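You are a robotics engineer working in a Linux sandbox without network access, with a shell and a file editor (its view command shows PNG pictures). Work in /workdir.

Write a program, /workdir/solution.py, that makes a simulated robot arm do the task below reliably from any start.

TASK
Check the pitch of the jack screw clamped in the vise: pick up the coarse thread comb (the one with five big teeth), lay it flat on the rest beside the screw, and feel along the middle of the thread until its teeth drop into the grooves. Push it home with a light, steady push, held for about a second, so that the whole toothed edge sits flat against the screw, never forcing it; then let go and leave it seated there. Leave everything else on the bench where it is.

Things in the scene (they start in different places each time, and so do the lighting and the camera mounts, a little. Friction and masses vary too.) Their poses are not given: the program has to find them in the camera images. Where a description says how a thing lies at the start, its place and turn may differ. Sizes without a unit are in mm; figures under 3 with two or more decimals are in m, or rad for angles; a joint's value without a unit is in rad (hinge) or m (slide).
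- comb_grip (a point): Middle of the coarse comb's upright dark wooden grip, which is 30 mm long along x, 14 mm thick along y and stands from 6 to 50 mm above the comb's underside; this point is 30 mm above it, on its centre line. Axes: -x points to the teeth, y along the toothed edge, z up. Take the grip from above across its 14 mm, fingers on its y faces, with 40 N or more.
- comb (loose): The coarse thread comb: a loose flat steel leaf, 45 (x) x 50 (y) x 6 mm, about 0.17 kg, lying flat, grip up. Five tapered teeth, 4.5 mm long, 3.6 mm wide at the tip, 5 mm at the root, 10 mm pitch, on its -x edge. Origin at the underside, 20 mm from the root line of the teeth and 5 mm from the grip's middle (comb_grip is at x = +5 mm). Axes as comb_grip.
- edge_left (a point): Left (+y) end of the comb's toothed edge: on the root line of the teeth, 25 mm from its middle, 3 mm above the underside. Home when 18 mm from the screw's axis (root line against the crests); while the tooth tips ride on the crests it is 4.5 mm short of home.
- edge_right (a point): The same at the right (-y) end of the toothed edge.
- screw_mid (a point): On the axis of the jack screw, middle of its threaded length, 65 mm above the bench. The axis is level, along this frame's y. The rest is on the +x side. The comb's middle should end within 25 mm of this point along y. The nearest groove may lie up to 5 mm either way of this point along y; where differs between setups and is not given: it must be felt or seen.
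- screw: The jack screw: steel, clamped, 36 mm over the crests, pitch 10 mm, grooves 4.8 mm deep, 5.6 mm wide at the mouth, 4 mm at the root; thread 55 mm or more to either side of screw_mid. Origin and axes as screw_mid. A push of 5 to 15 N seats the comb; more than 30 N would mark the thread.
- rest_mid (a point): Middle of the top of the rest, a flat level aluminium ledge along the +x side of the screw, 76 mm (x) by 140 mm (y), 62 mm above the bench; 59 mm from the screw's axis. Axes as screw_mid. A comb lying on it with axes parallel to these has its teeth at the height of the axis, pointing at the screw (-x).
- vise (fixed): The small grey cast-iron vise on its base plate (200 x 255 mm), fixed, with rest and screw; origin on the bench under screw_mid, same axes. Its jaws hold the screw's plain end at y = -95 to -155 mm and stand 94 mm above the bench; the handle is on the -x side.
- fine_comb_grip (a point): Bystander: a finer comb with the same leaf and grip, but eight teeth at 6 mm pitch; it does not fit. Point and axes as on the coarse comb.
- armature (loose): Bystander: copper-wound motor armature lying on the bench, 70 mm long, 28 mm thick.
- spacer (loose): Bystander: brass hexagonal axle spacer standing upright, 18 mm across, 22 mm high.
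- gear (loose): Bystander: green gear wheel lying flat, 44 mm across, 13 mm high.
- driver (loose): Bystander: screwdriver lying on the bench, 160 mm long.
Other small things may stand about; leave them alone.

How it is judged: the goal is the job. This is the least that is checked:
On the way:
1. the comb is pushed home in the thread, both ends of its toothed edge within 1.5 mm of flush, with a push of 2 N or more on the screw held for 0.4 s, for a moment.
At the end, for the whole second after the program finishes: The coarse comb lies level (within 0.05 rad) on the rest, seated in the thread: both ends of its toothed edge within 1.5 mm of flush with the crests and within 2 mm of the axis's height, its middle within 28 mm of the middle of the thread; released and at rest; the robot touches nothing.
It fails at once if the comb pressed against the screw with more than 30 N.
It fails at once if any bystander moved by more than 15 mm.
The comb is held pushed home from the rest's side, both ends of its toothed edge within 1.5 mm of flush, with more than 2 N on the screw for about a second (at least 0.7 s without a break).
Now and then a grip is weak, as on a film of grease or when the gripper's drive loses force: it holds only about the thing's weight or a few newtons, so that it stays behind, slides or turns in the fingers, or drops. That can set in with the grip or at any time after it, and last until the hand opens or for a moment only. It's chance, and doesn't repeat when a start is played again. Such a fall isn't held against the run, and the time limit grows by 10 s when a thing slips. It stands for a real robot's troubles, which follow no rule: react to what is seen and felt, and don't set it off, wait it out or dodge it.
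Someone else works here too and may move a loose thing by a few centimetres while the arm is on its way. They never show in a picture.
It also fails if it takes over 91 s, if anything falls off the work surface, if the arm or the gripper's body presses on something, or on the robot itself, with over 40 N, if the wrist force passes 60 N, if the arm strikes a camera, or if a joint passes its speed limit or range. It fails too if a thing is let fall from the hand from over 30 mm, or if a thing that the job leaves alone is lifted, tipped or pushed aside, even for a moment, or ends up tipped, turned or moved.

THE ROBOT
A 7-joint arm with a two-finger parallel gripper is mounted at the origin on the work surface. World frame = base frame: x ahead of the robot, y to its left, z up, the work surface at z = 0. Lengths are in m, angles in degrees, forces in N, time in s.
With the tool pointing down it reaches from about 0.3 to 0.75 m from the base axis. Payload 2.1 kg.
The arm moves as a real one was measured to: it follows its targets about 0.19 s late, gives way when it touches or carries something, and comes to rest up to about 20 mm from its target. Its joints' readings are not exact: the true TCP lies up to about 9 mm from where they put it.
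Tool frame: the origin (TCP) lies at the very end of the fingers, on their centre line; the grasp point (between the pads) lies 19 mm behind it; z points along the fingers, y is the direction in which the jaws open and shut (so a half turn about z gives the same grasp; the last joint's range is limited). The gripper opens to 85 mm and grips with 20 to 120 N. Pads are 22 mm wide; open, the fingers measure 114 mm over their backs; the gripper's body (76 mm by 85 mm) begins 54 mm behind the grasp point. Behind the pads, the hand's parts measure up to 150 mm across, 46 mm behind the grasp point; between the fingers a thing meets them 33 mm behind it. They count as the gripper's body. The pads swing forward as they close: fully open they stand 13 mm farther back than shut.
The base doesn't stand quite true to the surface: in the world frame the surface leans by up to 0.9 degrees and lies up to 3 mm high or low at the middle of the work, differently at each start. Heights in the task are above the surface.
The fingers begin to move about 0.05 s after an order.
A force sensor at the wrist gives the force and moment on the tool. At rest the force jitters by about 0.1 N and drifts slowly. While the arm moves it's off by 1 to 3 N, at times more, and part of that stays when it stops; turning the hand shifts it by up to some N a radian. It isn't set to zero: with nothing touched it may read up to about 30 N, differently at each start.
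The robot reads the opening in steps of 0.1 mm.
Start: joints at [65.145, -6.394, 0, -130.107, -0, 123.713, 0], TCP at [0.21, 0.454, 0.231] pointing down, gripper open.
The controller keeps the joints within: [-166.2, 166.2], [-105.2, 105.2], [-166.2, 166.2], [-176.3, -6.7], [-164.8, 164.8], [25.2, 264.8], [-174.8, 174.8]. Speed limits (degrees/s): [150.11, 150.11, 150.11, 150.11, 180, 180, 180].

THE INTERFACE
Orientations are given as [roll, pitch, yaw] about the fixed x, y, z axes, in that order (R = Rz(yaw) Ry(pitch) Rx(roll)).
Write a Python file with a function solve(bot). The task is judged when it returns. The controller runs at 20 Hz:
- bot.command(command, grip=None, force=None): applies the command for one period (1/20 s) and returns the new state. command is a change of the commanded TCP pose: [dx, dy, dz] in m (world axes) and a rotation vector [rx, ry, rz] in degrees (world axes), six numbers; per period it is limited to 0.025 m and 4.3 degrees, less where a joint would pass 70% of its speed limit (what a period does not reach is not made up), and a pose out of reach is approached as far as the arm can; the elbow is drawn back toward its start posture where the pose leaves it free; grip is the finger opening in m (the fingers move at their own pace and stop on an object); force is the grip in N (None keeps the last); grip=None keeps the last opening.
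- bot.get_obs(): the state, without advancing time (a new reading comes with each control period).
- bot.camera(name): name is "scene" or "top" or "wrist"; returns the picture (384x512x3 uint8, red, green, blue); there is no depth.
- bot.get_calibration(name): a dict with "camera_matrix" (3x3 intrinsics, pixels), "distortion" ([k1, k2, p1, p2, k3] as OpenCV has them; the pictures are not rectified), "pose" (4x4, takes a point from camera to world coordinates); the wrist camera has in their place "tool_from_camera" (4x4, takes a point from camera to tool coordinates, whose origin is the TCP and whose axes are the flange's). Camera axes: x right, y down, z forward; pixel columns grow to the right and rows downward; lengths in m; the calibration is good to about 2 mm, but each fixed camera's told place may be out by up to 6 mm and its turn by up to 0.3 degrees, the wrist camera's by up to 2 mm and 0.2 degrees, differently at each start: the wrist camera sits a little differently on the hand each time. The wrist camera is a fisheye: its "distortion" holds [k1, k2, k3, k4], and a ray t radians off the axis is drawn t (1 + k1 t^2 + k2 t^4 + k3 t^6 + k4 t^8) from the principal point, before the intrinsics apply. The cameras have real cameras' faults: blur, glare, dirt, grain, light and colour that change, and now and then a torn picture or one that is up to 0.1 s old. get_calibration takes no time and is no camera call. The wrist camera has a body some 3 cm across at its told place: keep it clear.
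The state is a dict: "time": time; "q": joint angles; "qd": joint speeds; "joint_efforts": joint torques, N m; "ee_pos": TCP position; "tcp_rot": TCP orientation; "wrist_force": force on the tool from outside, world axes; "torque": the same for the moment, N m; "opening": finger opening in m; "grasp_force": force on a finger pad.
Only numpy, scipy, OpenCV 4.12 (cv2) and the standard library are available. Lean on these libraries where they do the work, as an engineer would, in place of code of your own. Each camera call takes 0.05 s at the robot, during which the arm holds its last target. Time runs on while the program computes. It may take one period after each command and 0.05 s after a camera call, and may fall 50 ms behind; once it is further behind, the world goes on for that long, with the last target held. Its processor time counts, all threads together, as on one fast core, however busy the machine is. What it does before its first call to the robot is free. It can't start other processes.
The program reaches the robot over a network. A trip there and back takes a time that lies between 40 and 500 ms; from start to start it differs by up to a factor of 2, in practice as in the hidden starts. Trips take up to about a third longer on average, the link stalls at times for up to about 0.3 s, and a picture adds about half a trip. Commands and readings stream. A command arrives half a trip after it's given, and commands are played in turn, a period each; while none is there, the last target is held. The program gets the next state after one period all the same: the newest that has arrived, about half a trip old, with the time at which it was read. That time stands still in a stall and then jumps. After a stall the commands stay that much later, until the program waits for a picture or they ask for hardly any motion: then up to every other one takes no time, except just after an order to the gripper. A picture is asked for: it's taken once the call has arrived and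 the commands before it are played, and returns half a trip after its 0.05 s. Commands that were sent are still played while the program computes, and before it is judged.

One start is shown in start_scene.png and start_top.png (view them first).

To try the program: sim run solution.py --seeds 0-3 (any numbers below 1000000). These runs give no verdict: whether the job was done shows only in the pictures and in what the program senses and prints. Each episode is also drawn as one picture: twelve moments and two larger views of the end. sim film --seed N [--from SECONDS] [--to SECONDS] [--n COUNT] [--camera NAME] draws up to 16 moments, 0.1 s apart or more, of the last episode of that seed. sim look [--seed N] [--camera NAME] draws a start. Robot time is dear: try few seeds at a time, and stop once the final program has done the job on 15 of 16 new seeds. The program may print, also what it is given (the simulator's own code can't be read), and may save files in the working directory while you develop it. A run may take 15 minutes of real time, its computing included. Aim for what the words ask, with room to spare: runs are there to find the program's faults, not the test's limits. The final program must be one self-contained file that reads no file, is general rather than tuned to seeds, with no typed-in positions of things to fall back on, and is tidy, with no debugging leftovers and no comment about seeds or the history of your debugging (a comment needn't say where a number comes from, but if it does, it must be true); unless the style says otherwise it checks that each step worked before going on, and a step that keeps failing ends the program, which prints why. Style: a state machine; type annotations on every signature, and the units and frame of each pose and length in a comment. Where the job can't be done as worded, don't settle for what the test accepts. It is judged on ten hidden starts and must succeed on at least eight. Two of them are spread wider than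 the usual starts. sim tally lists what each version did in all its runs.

View /workdir/start_scene.png

View /workdir/start_top.png

```bash
cd /workdir; ls -la; sim --help; sim run --help; sim look --help; sim film --help; nproc; python3 -c "import cv2,scipy,sys;print(cv2.__version__,scipy.__version__,sys.version)"; python3 -c "import matplotlib"
```

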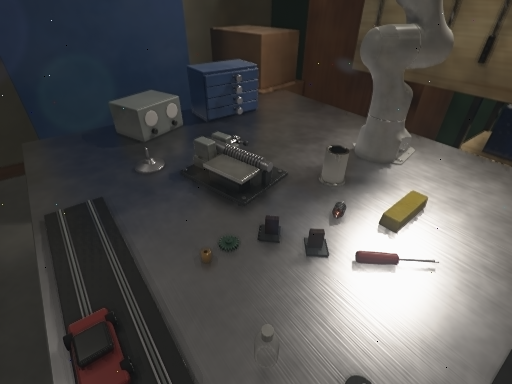

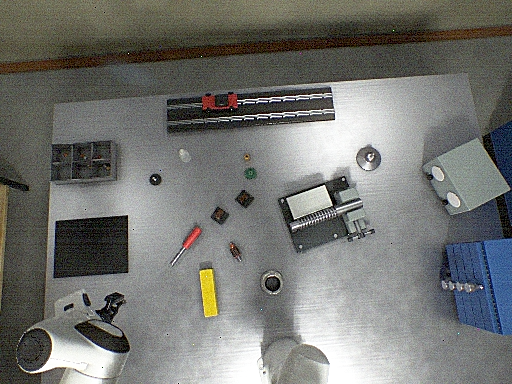

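```text
total 656
drwxr-xr-x  3 agent agent   4096 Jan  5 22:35 .
drwxr-xr-x 23 root  root    4096 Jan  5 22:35 ..
drwxr-xr-x  2 agent agent   4096 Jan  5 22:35 pics
-rw-r--r--  1 agent agent 198712 Jan  1  1970 start_scene.png
-rw-r--r--  1 agent agent 455481 Jan  1  1970 start_top.png
usage: sim [-h] {run,look,film,tally} ...

positional arguments:
  {run,look,film,tally}

options:
  -h, --help            show this help message and exit
usage: sim run [-h] [--seeds SEEDS] [--film] program

positional arguments:
  program

options:
  -h, --help     show this help message and exit
  --seeds SEEDS
  --film
usage: sim look [-h] [--seed SEED] [--camera CAMERA]

options:
  -h, --help       show this help message and exit
  --seed SEED
  --camera CAMERA
usage: sim film [-h] [--seed SEED] [--from START] [--to STOP] [--n N]
                [--camera CAMERA]

options:
  -h, --help       show this help message and exit
  --seed SEED
  --from START
  --to STOP
  --n N
  --camera CAMERA
4
4.12.0 1.16.1 3.13.15 (main, Aug  5 2026, 12:25:43) [GCC 15.3.0]
Traceback (most recent call last):
  File "<string>", line 1, in <module>
    import matplotlib
ModuleNotFoundError: No module named 'matplotlib'
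```

```bash
cd /workdir; for s in 0 1 2 3 4 5; do sim look --seed $s --camera top; done; sim look --seed 0 --camera wrist; sim tally; ls pics
```

```text
picture: /workdir/pics/look_1.png
picture: /workdir/pics/look_2.png
picture: /workdir/pics/look_3.png
picture: /workdir/pics/look_4.png
picture: /workdir/pics/look_5.png
picture: /workdir/pics/look_6.png
picture: /workdir/pics/look_7.png
no runs yet
look_1.png
look_2.png
look_3.png
look_4.png
look_5.png
look_6.png
look_7.png
```

```bash
cd /workdir; python3 -c "
import cv2,numpy as np
I=[cv2.imread(f'pics/look_{i}.png') for i in range(1,8)]
print([i.shape for i in I])
cv2.imwrite('m.png',np.vstack([np.hstack(I[:3]),np.hstack(I[3:6])]))"
```

View /workdir/m.png

View /workdir/pics/look_7.png

```text
[(384, 512, 3), (384, 512, 3), (384, 512, 3), (384, 512, 3), (384, 512, 3), (384, 512, 3), (384, 512, 3)]
```

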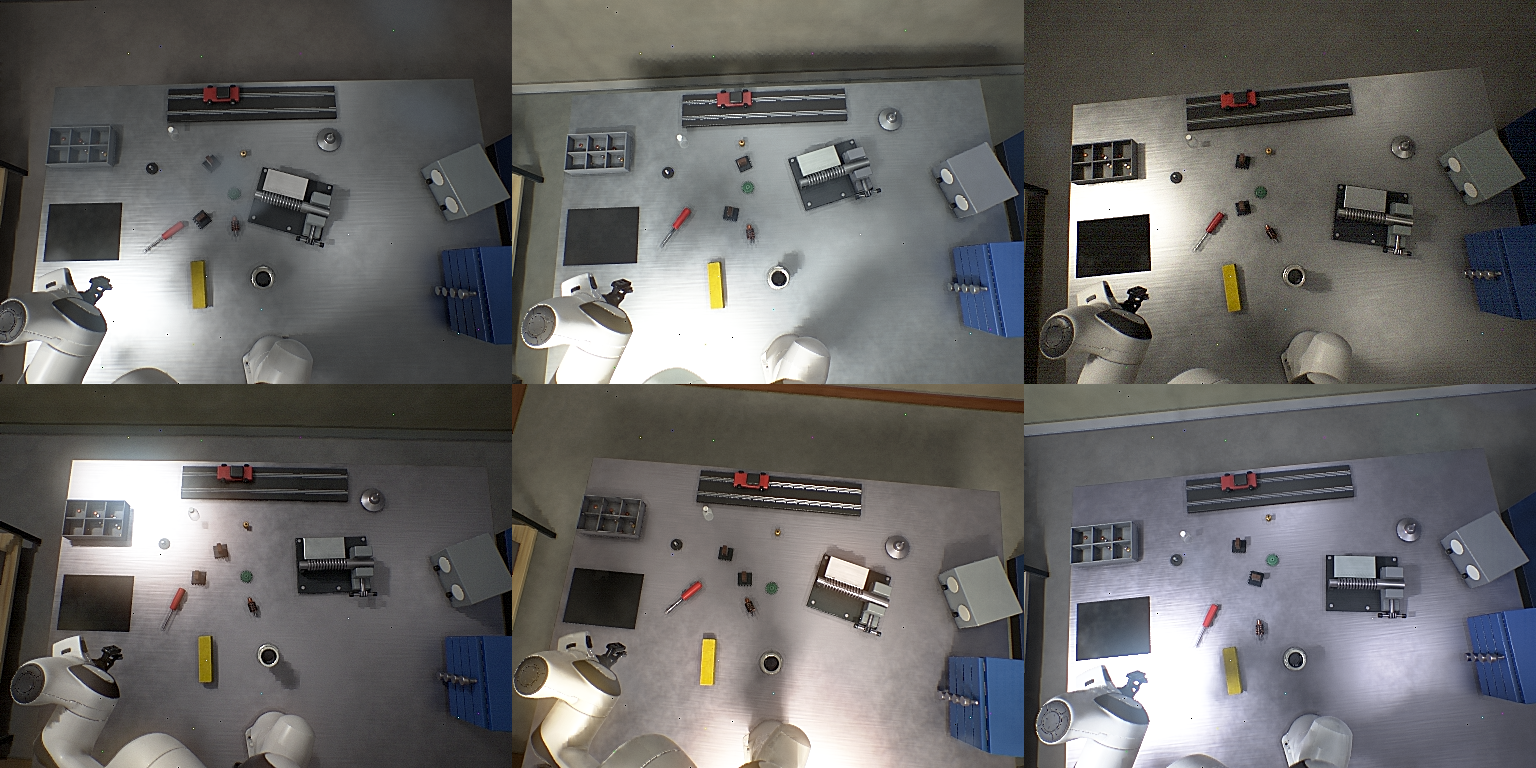

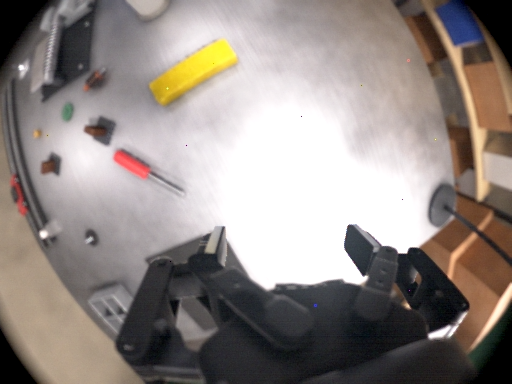

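```bash
cd /workdir; mkdir -p data; cat > probe1.py <<'E'
import numpy as np, pickle, time
from scipy.spatial.transform import Rotation as Ro
def solve(bot):
    np.set_printoptions(precision=4,suppress=True)
    cal={n:bot.get_calibration(n) for n in('scene','top','wrist')}
    print(cal); s=bot.get_obs(); print(s)
    D=dict(cal=cal,pics=[],log=[])
    def pic(n):
        im=bot.camera(n); D['pics'].append((n,im,bot.get_obs()))
    pic('top');pic('scene');pic('wrist')
    C=dict(p=np.array(s['ee_pos']),R=Ro.from_euler('xyz',s['tcp_rot'],degrees=True))
    def step(dp,dr,g=None):
        s=bot.command(list(dp)+list(dr),grip=g); C['p']=C['p']+dp; C['R']=Ro.from_rotvec(dr,degrees=True)*C['R']
        D['log'].append((C['p'].copy(),C['R'].as_matrix(),s)); return s
    def go(p,yaw,T,w=20):
        R=Ro.from_euler('xyz',[180,0,yaw],degrees=True)
        dp=np.array(p)-C['p']; dr=(R*C['R'].inv()).as_rotvec(degrees=True); n=int(T*20)
        u=np.linspace(0,1,n+1); u=np.diff(u*u*(3-2*u))
        for k in u: step(dp*k,dr*k)
        for k in range(w): s=step(np.zeros(3),np.zeros(3))
        print(s['time'],p,np.array(s['ee_pos'])-p,s['tcp_rot'],s['wrist_force'],s['q'])
    y0=s['tcp_rot'][2]-65.145
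    go([.5,.12,.25],y0,2.5);pic('wrist')
    go([.5,.12,.15],y0,1);pic('wrist')
    go([.45,.12,.10],y0,1);pic('wrist')
    go([.58,.12,.10],y0,1);pic('wrist')
    go([.55,-.12,.22],y0,2);pic('wrist')
    go([.55,-.12,.16],y0,1);pic('wrist');pic('top');pic('scene')
    pickle.dump(D,open('data/p1_%d.pkl'%(abs(cal['top']['pose'][0][3])*1e6%1e4),'wb'))
E
sim run probe1.py --seeds 0; ls data
```

```text
seed 0: ran (19.65 s)
  peaks (forces smoothed over 0.04 s; joint_speed as a share of its limit): {'wrist_N': 0.87, 'joint_speed': 0.25}
  printed:
    {'scene': {'camera_matrix': array([[278.9333,   0.    , 255.7667],
           [  0.    , 278.9333, 191.7667],
           [  0.    ,   0.    ,   1.    ]]), 'distortion': array([0., 0., 0., 0., 0.]), 'pose': array([[-0.7958,  0.375 , -0.4755,  0.8403],
           [ 0.6054,  0.5106, -0.6105,  0.4503],
           [ 0.0138, -0.7737, -0.6334,  0.4844],
           [ 0.    ,  0.    ,  0.    ,  1.    ]])}, 'top': {'camera_matrix': array([[345.6907,   0.    , 259.2227],
           [  0.    , 345.2533, 191.7293],
           [  0.    ,   0.    ,   1.    ]]), 'distortion': array([-0.0562,  0.0644,  0.0006,  0.0008, -0.0208]), 'pose': array([[-0.0255, -0.9778,  0.2081,  0.2987],
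           [-0.9996,  0.0271,  0.005 ,  0.0227],
           [-0.0105, -0.2079, -0.9781,  1.188 ],
           [ 0.    ,  0.    ,  0.    ,  1.    ]])}, 'wrist': {'camera_matrix': array([[212.116,   0.   , 252.668],
           [  0.   , 212.38 , 190.9  ],
           [  0.   ,   0.   ,   1.   ]]), 'distortion': array([-0.0184, -0.0012, -0.0013,  0.    ]), 'tool_from_camera': array([[-0.0016,  0.9633,  0.2685, -0.0684],
           [-1.    , -0.0017,  0.0002,  0.0241],
           [ 0.0006, -0.2685,  0.9633, -0.1422],
           [ 0.    ,  0.    ,  0.    ,  1.    ]])}}
    {'time': 0.0, 'q': array([  65.1443,   -6.0403,    0.0019, -130.0717,   -0.0005,  123.7154,
              0.0019]), 'qd': array([-0.1089, -0.0538, -0.0995, -0.0139,  0.045 ,  0.1667,  0.0119]), 'joint_efforts': array([ -0.1065, -27.945 ,  -0.2247,  23.2823,   0.6598,   2.5252,
            -0.0596]), 'ee_pos': array([0.21  , 0.4534, 0.2285]), 'tcp_rot': array([179.9993,   0.316 ,  65.1446]), 'wrist_force': array([  3.3715,   6.4188, -10.7476]), 'torque': array([ 0.1476, -0.2019, -0.0775]), 'grasp_force': 0.0, 'opening': 0.08537600000000001}
    4.3833 [0.5, 0.12, 0.25] [ 0.0011 -0.0026 -0.0034] [179.6094  -1.2468   1.2326] [  3.6317   6.1429 -11.0172] [  27.4183   -5.8762  -13.6416 -127.2157   -2.4183  122.6131   13.8875]
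    6.775 [0.5, 0.12, 0.15] [-0.0004 -0.0028 -0.0018] [178.8847   0.5989   0.204 ] [  3.8176   6.074  -10.7991] [  20.6019    3.2285   -7.0549 -131.9525   -0.7694  134.3138   13.8869]
    9.1417 [0.45, 0.12, 0.1] [ 0.0038 -0.0018 -0.0042] [179.1662   0.8095   1.2737] [  3.6768   6.215  -10.6599] [  18.2971    2.7731   -3.4664 -142.1853   -0.7704  143.9684   14.1806]
    11.5333 [0.58, 0.12, 0.1] [ 0.0005 -0.002  -0.0032] [179.233   -1.2976  -0.3972] [  3.422    5.9825 -10.7702] [  14.4085   18.9271   -2.6699 -119.0187   -0.2437  139.0311   12.4795]
    14.8833 [0.55, -0.12, 0.22] [ 0.0038 -0.0021 -0.007 ] [179.0376  -0.6741  -0.5066] [  3.6421   5.97   -10.9461] [  -5.1914    5.3031   -7.0773 -119.0089   -0.1869  125.1273  -11.6151]
    17.25 [0.55, -0.12, 0.16] [-0.0011 -0.001  -0.0009] [179.4075   0.9209  -0.4588] [  3.472    6.221  -10.7733] [  -8.5113    9.6509   -3.7279 -121.4334   -0.1872  130.2829  -11.6148]
seed 0 drawn, picture: /workdir/pics/film_1_0.png
1 run
p1_8742.pkl
```

```bash
cd /workdir; python3 -c "
import cv2,numpy as np,pickle
D=pickle.load(open('data/p1_8742.pkl','rb'))
I=[cv2.resize(p[1][...,::-1],None,fx=1.5,fy=1.5,interpolation=cv2.INTER_CUBIC) for p in D['pics'][3:9]]
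cv2.imwrite('m.png',np.vstack([np.hstack(I[:2]),np.hstack(I[2:4]),np.hstack(I[4:6])]))
np.set_printoptions(precision=2,suppress=True,linewidth=200)
for p,R,s in D['log'][60:200:2]: print(round(s['time'],3),p*1e3,s['ee_pos']*1e3,s['tcp_rot'],s['wrist_force'],s['joint_efforts'])
"
```

View /workdir/m.png

View /workdir/pics/film_1_0.png

```text
3.942 [500. 120. 250.] [501.54 116.13 246.2 ] [179.65  -1.23   1.34] [  3.58   6.21 -11.12] [ -0.78 -27.58   1.52  24.9    1.55   1.66   0.44]
4.067 [500. 120. 250.] [501.25 117.22 246.33] [179.63  -1.23   1.33] [  3.56   6.38 -10.51] [ -1.03 -27.57   1.17  24.9    1.54   1.65   0.44]
4.167 [500. 120. 250.] [501.11 117.64 246.45] [179.62  -1.24   1.33] [  3.57   6.24 -10.85] [ -1.03 -27.6    1.15  24.89   1.55   1.66   0.43]
4.25 [500. 120. 250.] [501.1  117.68 246.55] [179.62  -1.24   1.3 ] [  3.78   6.27 -10.74] [ -0.95 -27.62   1.19  24.87   1.55   1.66   0.4 ]
4.333 [500. 120. 250.] [501.11 117.54 246.62] [179.61  -1.25   1.26] [  3.67   6.24 -10.95] [ -0.89 -27.65   1.23  24.87   1.55   1.66   0.38]
4.833 [500.   120.   249.28] [501.07 117.39 246.9 ] [179.58  -1.26   1.1 ] [  3.62   6.12 -10.87] [ -0.86 -27.79   1.07  24.84   1.55   1.67   0.33]
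4.925 [500.   120.   243.93] [501.07 117.38 246.85] [179.58  -1.26   1.09] [  3.63   6.1  -10.94] [ -0.88 -27.81   1.1   24.84   1.55   1.68   0.33]
5.025 [500.   120.   234.38] [501.09 117.35 246.85] [179.58  -1.26   1.09] [  3.59   6.19 -10.98] [ -0.88 -27.82   1.11  24.84   1.55   1.67   0.33]
5.125 [500.   120.   221.83] [501.06 117.37 246.79] [179.58  -1.25   1.09] [  3.38   6.11 -10.9 ] [ -0.95 -27.5    1.19  24.49   1.55   1.73   0.31]
5.208 [500.   120.   207.48] [500.98 117.36 246.29] [179.57  -1.2    1.06] [  3.58   5.87 -10.65] [ -0.91 -27.14   1.13  23.9    1.55   1.92   0.3 ]
5.317 [500.   120.   192.53] [500.55 117.25 243.78] [179.49  -0.93   1.  ] [  3.8    6.06 -10.83] [ -0.89 -26.61   1.08  22.62   1.55   2.5    0.24]
5.425 [500.   120.   178.18] [499.5  116.93 237.55] [179.32  -0.32   0.89] [  3.49   6.06 -10.3 ] [ -0.86 -26.64   1.01  21.66   1.54   3.19   0.18]
5.533 [500.   120.   165.63] [499.77 117.1  226.23] [179.23  -0.06   0.78] [ 3.95  5.98 -9.92] [ -0.86 -27.25   0.89  21.56   1.52   3.08   0.11]
5.617 [500.   120.   156.08] [500.12 117.34 214.29] [179.19  -0.01   0.69] [  3.44   6.42 -10.28] [ -0.9  -28.22   0.8   21.83   1.52   3.09   0.05]
5.725 [500.   120.   150.73] [500.11 117.47 196.81] [179.12   0.08   0.57] [  4.29   5.59 -10.23] [ -0.91 -29.59   0.68  22.1    1.49   3.13  -0.01]
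5.833 [500. 120. 150.] [499.81 117.46 179.73] [179.04   0.2    0.45] [  4.05   5.76 -11.33] [ -0.92 -30.81   0.54  22.14   1.48   3.15  -0.07]
5.933 [500. 120. 150.] [499.53 117.44 166.18] [178.97   0.31   0.35] [  4.34   6.39 -10.84] [ -0.93 -31.77   0.45  22.07   1.46   3.17  -0.1 ]
6.025 [500. 120. 150.] [499.36 117.31 156.65] [178.9    0.42   0.27] [  3.63   6.4  -11.  ] [ -0.94 -32.55   0.39  22.03   1.45   3.18  -0.13]
6.125 [500. 120. 150.] [499.32 117.18 150.33] [178.83   0.55   0.23] [  3.66   6.22 -11.52] [ -0.95 -33.06   0.34  21.93   1.44   3.2   -0.1 ]
6.225 [500. 120. 150.] [499.44 117.13 148.24] [178.8    0.62   0.22] [  3.8    5.89 -11.25] [ -0.93 -32.57   0.35  21.64   1.44   3.16  -0.11]
6.3 [500. 120. 150.] [499.55 117.12 148.22] [178.82   0.6    0.21] [  3.8    6.01 -10.92] [ -0.9  -32.36   0.39  21.5    1.42   3.09  -0.1 ]
6.417 [500. 120. 150.] [499.66 117.12 148.25] [178.84   0.59   0.2 ] [  3.84   6.14 -10.8 ] [ -0.89 -32.4    0.42  21.53   1.41   3.1   -0.1 ]
6.525 [500. 120. 150.] [499.68 117.11 148.22] [178.85   0.59   0.2 ] [  3.77   6.07 -10.88] [ -0.89 -32.42   0.42  21.53   1.39   3.12  -0.1 ]
6.633 [500. 120. 150.] [499.66 117.17 148.19] [178.87   0.59   0.2 ] [  3.78   6.19 -10.74] [ -0.91 -32.44   0.42  21.54   1.38   3.13  -0.1 ]
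6.733 [500. 120. 150.] [499.65 117.27 148.19] [178.88   0.59   0.21] [  3.92   6.1  -10.64] [ -0.91 -32.45   0.41  21.55   1.37   3.12  -0.1 ]
7.183 [499.64 120.   149.64] [499.63 117.36 148.16] [178.93   0.61   0.2 ] [  3.62   6.28 -10.76] [ -0.87 -32.49   0.42  21.55   1.34   3.12  -0.09]
7.308 [496.96 120.   146.96] [499.62 117.34 148.15] [178.93   0.61   0.2 ] [  3.85   6.21 -10.87] [ -0.9  -32.49   0.46  21.55   1.34   3.12  -0.1 ]
7.4 [492.19 120.   142.19] [499.6  117.34 148.14] [178.93   0.61   0.2 ] [  3.79   6.15 -10.73] [ -0.89 -32.49   0.45  21.55   1.33   3.11  -0.1 ]
7.508 [485.91 120.   135.91] [499.62 117.41 148.16] [178.93   0.61   0.2 ] [  3.71   6.31 -10.89] [ -0.89 -32.33   0.52  21.2    1.34   3.13  -0.08]
7.608 [478.74 120.   128.74] [499.52 117.61 147.97] [178.94   0.59   0.22] [  4.04   6.27 -10.65] [ -0.81 -31.84   0.57  20.18   1.32   3.07  -0.06]
7.717 [471.26 120.   121.26] [498.17 117.94 145.67] [178.97   0.54   0.3 ] [  4.19   6.36 -10.48] [ -0.75 -31.72   0.62  19.73   1.32   3.03   0.02]
7.817 [464.09 120.   114.09] [494.57 118.22 140.49] [179.     0.53   0.43] [  4.18   6.32 -10.51] [ -0.76 -31.89   0.6   19.75   1.31   3.04   0.1 ]
7.908 [457.81 120.   107.81] [489.51 118.4  133.74] [179.01   0.57   0.58] [  3.89   6.81 -10.17] [ -0.81 -32.09   0.56  19.84   1.33   3.07   0.2 ]
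8.008 [453.04 120.   103.04] [482.74 118.55 125.21] [179.03   0.65   0.79] [  3.58   5.87 -10.9 ] [ -0.87 -32.23   0.52  19.84   1.32   3.1    0.3 ]
8.1 [450.36 120.   100.36] [476.09 118.64 117.27] [179.03   0.73   0.99] [  3.85   6.29 -10.61] [ -0.91 -32.25   0.49  19.77   1.33   3.11   0.39]
8.208 [450. 120. 100.] [468.37 118.58 108.49] [179.04   0.81   1.19] [  2.91   6.46 -10.52] [ -0.94 -32.21   0.47  19.63   1.31   3.13   0.45]
8.308 [450. 120. 100.] [462.08 118.52 101.73] [179.05   0.88   1.28] [  3.38   5.93 -11.  ] [ -0.98 -32.14   0.44  19.57   1.28   3.16   0.44]
8.392 [450. 120. 100.] [457.79 118.45  97.49] [179.06   0.94   1.3 ] [  3.36   6.03 -10.89] [ -1.01 -32.04   0.39  19.56   1.27   3.16   0.44]
8.517 [450. 120. 100.] [453.92 118.39  94.27] [179.07   1.     1.32] [  3.37   6.28 -11.2 ] [ -1.05 -31.8    0.39  19.39   1.25   3.18   0.44]
8.6 [450. 120. 100.] [453.14 118.3   94.04] [179.08   1.     1.33] [  3.68   6.08 -11.01] [ -0.98 -31.43   0.46  19.     1.25   3.15   0.44]
8.717 [450. 120. 100.] [453.41 118.15  94.87] [179.11   0.91   1.3 ] [  3.83   6.05 -10.58] [ -0.88 -31.02   0.56  18.64   1.23   3.03   0.43]
8.775 [450. 120. 100.] [453.64 118.11  95.29] [179.13   0.86   1.28] [  4.21   6.09 -10.9 ] [ -0.86 -30.94   0.58  18.6    1.23   3.02   0.42]
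8.908 [450. 120. 100.] [453.9  118.09  95.83] [179.16   0.8    1.27] [  3.75   6.06 -10.73] [ -0.86 -30.92   0.58  18.61   1.23   3.02   0.42]
9.017 [450. 120. 100.] [453.89 118.15  95.88] [179.17   0.8    1.27] [  3.72   6.15 -10.73] [ -0.88 -30.98   0.56  18.66   1.23   3.03   0.43]
9.108 [450. 120. 100.] [453.79 118.18  95.83] [179.17   0.8    1.28] [  3.57   6.04 -10.84] [ -0.89 -31.     0.55  18.68   1.22   3.04   0.43]
9.583 [450.94 120.   100.  ] [453.71 118.2   95.76] [179.18   0.82   1.27] [  3.67   6.06 -10.75] [ -0.87 -30.99   0.56  18.67   1.22   3.05   0.43]
9.65 [457.9 120.  100. ] [453.7  118.2   95.74] [179.18   0.82   1.27] [  3.65   5.96 -10.7 ] [ -0.88 -30.99   0.58  18.68   1.22   3.03   0.42]
9.775 [470.31 120.   100.  ] [453.7  118.21  95.76] [179.18   0.82   1.27] [  3.61   6.02 -10.71] [ -0.89 -30.99   0.56  18.67   1.22   3.04   0.42]
9.875 [486.63 120.   100.  ] [453.73 118.16  95.77] [179.18   0.82   1.27] [  3.62   6.17 -10.79] [ -1.02 -30.85   0.46  19.28   1.24   3.1    0.41]
9.983 [505.28 120.   100.  ] [454.22 117.72  95.92] [179.2    0.76   1.2 ] [  3.19   6.23 -11.17] [ -1.23 -30.19   0.25  21.19   1.24   3.2    0.28]
10.083 [524.72 120.   100.  ] [456.95 116.91  97.46] [179.25   0.52   1.02] [  3.15   6.49 -11.16] [ -1.18 -29.     0.2   21.8    1.25   2.98   0.14]
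10.183 [543.37 120.   100.  ] [465.38 116.62 100.85] [179.38  -0.09   0.74] [  2.66   6.52 -10.9 ] [ -1.21 -28.26   0.05  21.88   1.28   2.44  -0.07]
10.283 [559.69 120.   100.  ] [480.22 116.81 104.3 ] [179.51  -0.92   0.37] [  2.68   5.76 -10.66] [ -1.14 -28.82  -0.01  21.58   1.32   1.74  -0.31]
10.358 [572.1 120.  100. ] [493.92 116.98 105.91] [179.56  -1.45   0.06] [  3.36   5.46 -10.61] [ -1.07 -30.17   0.    21.54   1.36   1.63  -0.46]
10.475 [579.06 120.   100.  ] [516.04 116.9  106.37] [179.49  -1.69  -0.25] [  4.01   6.2  -10.28] [ -1.03 -32.89  -0.01  21.49   1.38   1.67  -0.46]
10.583 [580. 120. 100.] [536.46 116.71 105.27] [179.42  -1.66  -0.35] [  3.89   5.95 -10.25] [ -0.86 -35.46   0.11  21.38   1.36   1.65  -0.43]
10.667 [580. 120. 100.] [550.89 116.49 103.86] [179.35  -1.6   -0.4 ] [ 4.73  5.68 -9.91] [ -0.72 -37.27   0.28  21.36   1.37   1.63  -0.44]
10.775 [580. 120. 100.] [566.17 116.25 101.58] [179.26  -1.52  -0.43] [  3.89   5.6  -10.45] [ -0.53 -39.23   0.52  21.22   1.37   1.6   -0.43]
10.875 [580. 120. 100.] [575.36 116.17  99.33] [179.18  -1.45  -0.46] [  4.29   5.85 -10.88] [ -0.46 -40.45   0.69  21.31   1.37   1.6   -0.43]
10.975 [580. 120. 100.] [579.46 116.38  97.39] [179.13  -1.38  -0.48] [  4.32   5.84 -11.03] [ -0.67 -40.85   0.61  21.88   1.35   1.65  -0.43]
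11.083 [580. 120. 100.] [580.44 117.03  96.52] [179.12  -1.33  -0.44] [  3.85   5.92 -11.27] [ -0.93 -40.57   0.37  22.2    1.33   1.67  -0.39]
11.183 [580. 120. 100.] [580.45 117.57  96.67] [179.15  -1.31  -0.4 ] [  3.48   6.1  -10.99] [ -1.03 -40.41   0.29  22.18   1.31   1.67  -0.38]
11.267 [580. 120. 100.] [580.47 117.86  96.76] [179.17  -1.31  -0.38] [  3.5    6.08 -10.93] [ -1.03 -40.39   0.31  22.15   1.29   1.66  -0.37]
11.35 [580. 120. 100.] [580.5  118.    96.84] [179.19  -1.3   -0.38] [  3.46   6.05 -10.97] [ -1.   -40.4    0.35  22.15   1.26   1.66  -0.39]
11.483 [580. 120. 100.] [580.52 118.01  96.84] [179.22  -1.3   -0.39] [  3.47   6.07 -11.01] [ -0.94 -40.41   0.41  22.17   1.22   1.66  -0.38]
11.942 [579.94 119.56 100.22] [580.47 118.2   96.8 ] [179.31  -1.28  -0.41] [  3.66   6.21 -10.93] [ -0.94 -40.42   0.45  22.19   1.15   1.67  -0.38]
12.017 [579.52 116.15 101.92] [580.48 118.19  96.81] [179.31  -1.28  -0.41] [  3.74   6.09 -11.05] [ -0.94 -40.42   0.46  22.19   1.14   1.67  -0.39]
12.133 [578.71 109.69 105.16] [580.49 118.18  96.82] [179.31  -1.28  -0.41] [  3.62   6.05 -11.07] [ -0.95 -40.41   0.46  22.19   1.15   1.66  -0.38]
12.225 [577.57 100.52 109.74] [580.47 118.2   96.8 ] [179.32  -1.28  -0.41] [  3.56   6.29 -10.95] [ -1.16 -40.55   0.3   22.19   1.13   1.66  -0.39]
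12.333 [576.13  89.02 115.49] [580.56 117.4   96.81] [179.31  -1.25  -0.46] [  3.67   6.68 -10.6 ] [ -1.75 -41.26  -0.25  22.23   1.12   1.66  -0.46]
```

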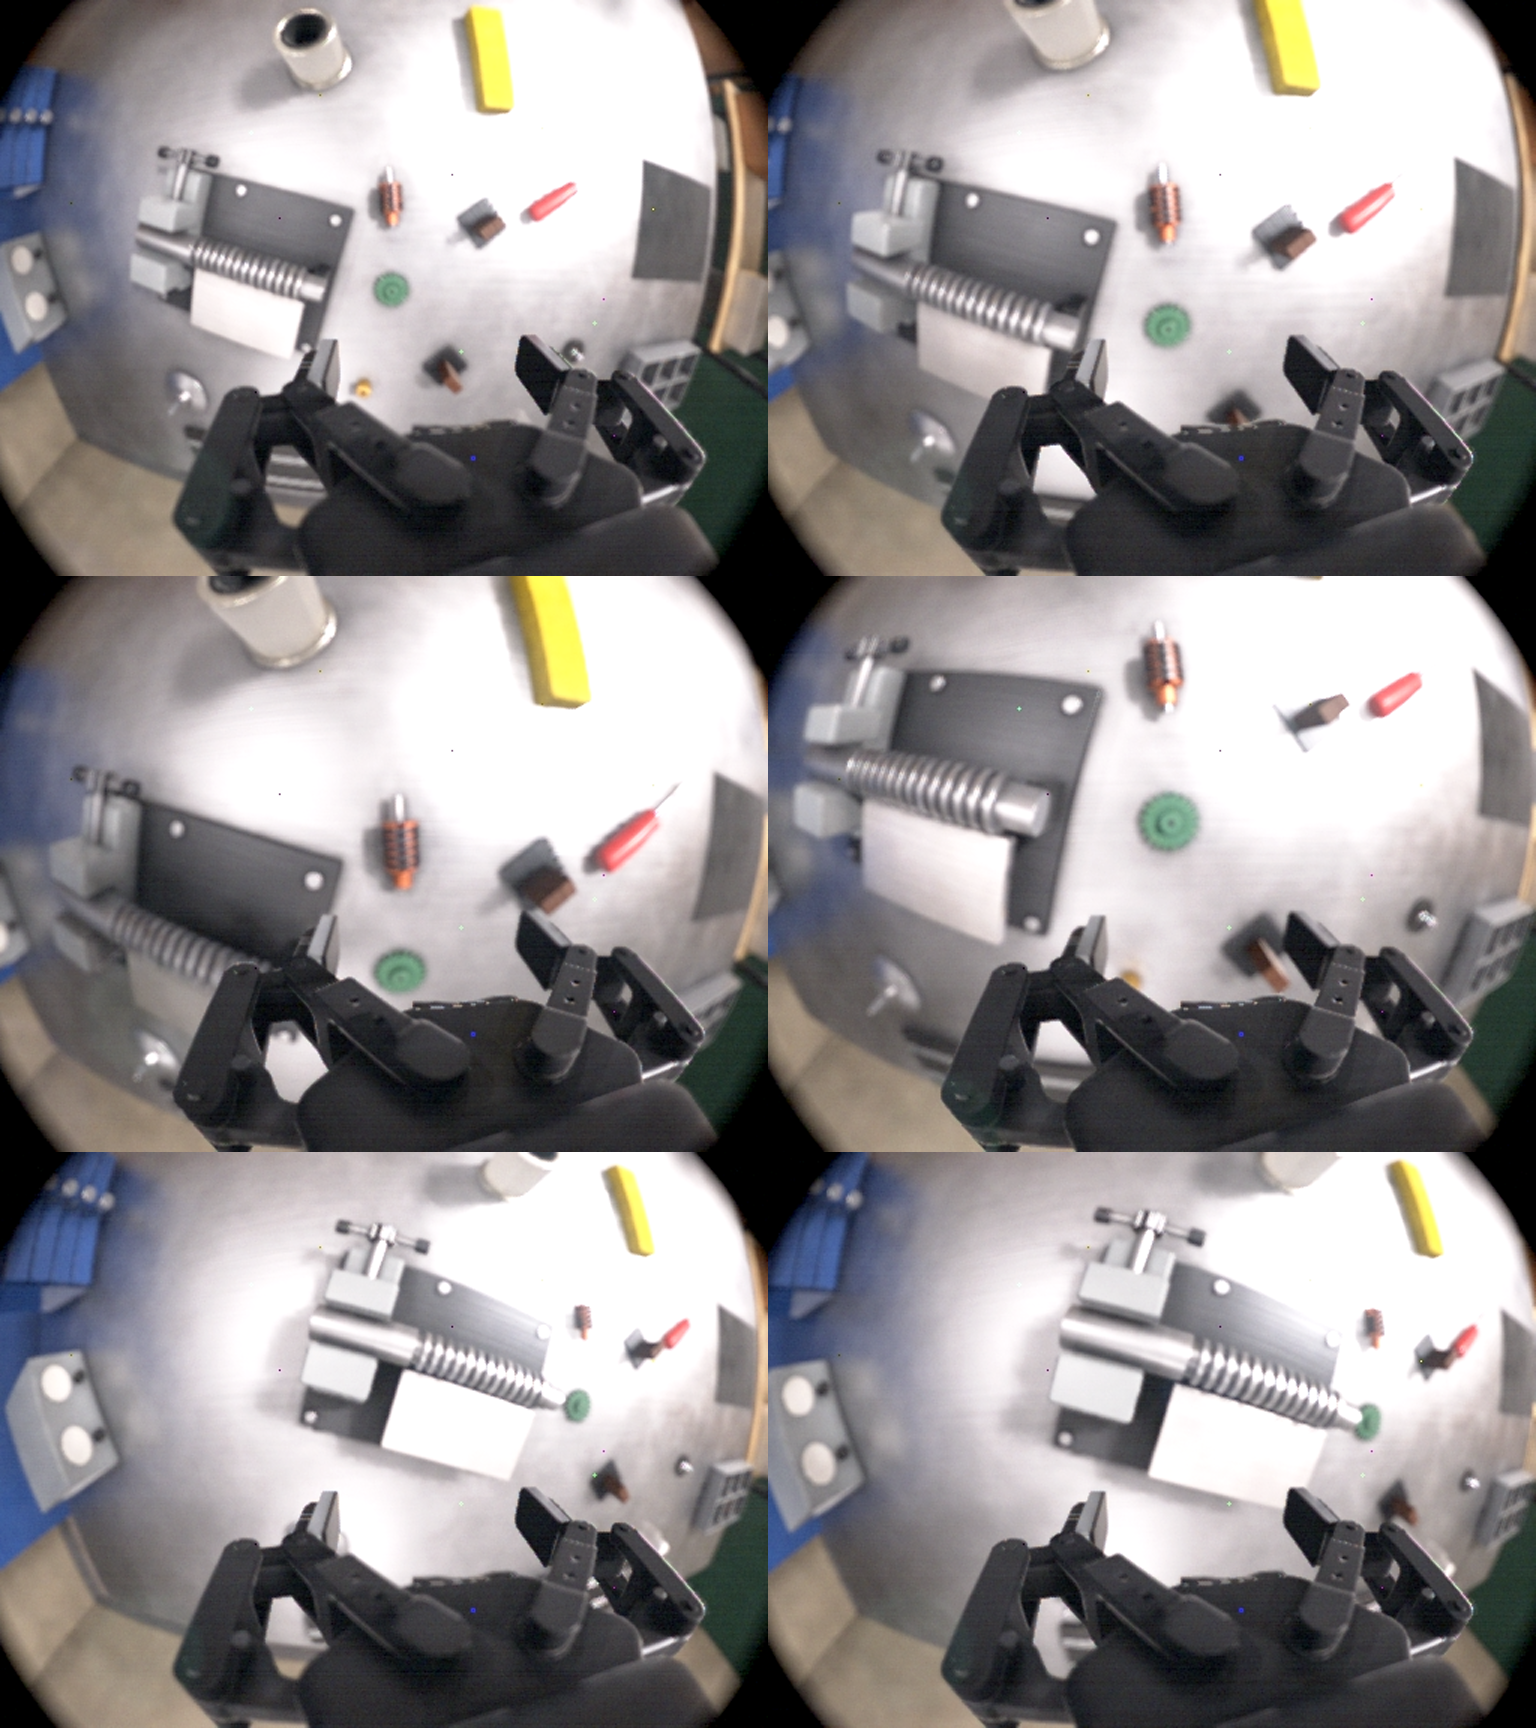

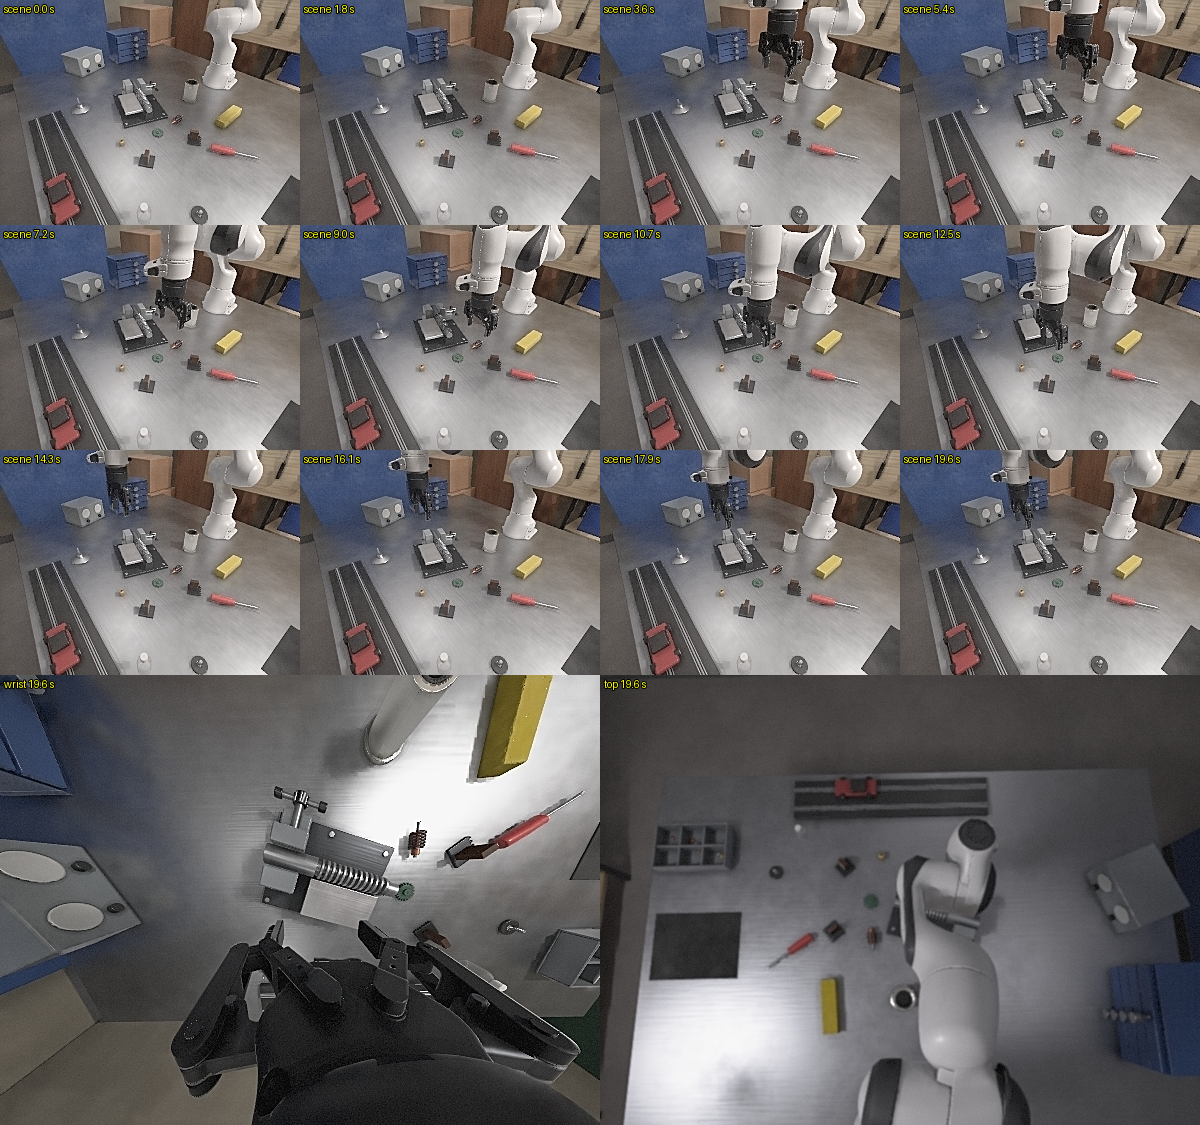

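```bash
cd /workdir; cat > g.py <<'E'
import cv2,numpy as np,pickle
from scipy.spatial.transform import Rotation as Ro
D=pickle.load(open('data/p1_8742.pkl','rb'))
def proj(n,s,P):
    c=D['cal'][n]
    if n=='wrist':
        T=np.eye(4);T[:3,:3]=Ro.from_euler('xyz',s['tcp_rot'],degrees=True).as_matrix();T[:3,3]=s['ee_pos'];T=T@c['tool_from_camera']
    else:T=c['pose']
    Q=(P-T[:3,3])@T[:3,:3]
    f=cv2.fisheye.projectPoints if n=='wrist' else cv2.projectPoints
    return f(Q.reshape(-1,1,3),np.zeros(3),np.zeros(3),c['camera_matrix'],c['distortion'])[0].reshape(P.shape[:-1]+(2,)).astype('f4')
def ortho(i,c,yaw,z,half,N=500):
    n,im,s=D['pics'][i]
    a=np.linspace(-half,half,N+1)[:-1];X,Y=np.meshgrid(a,a,indexing='ij')
    P=np.stack([X,Y,0*X],-1)@Ro.from_euler('z',yaw,degrees=True).as_matrix().T+[*c,z]
    o=cv2.remap(im,proj(n,s,P),None,cv2.INTER_CUBIC)[...,::-1].copy()
    for k in range(0,N,50):
        for l in range(0,N,50): cv2.circle(o,(k,l),1,(0,0,255),-1)
    return o
if __name__=='__main__':
  c=(.5,-.085)
  cv2.imwrite('m.png',np.vstack([np.hstack([ortho(i,c,-17,z,.2) for i in (0,7,3)]) for z in (.062,.01)]+[np.hstack([ortho(i,(.465,.22),-40,.006,.0625) for i in (3,4,5)])]))
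E
python3 g.py
```

View /workdir/m.png

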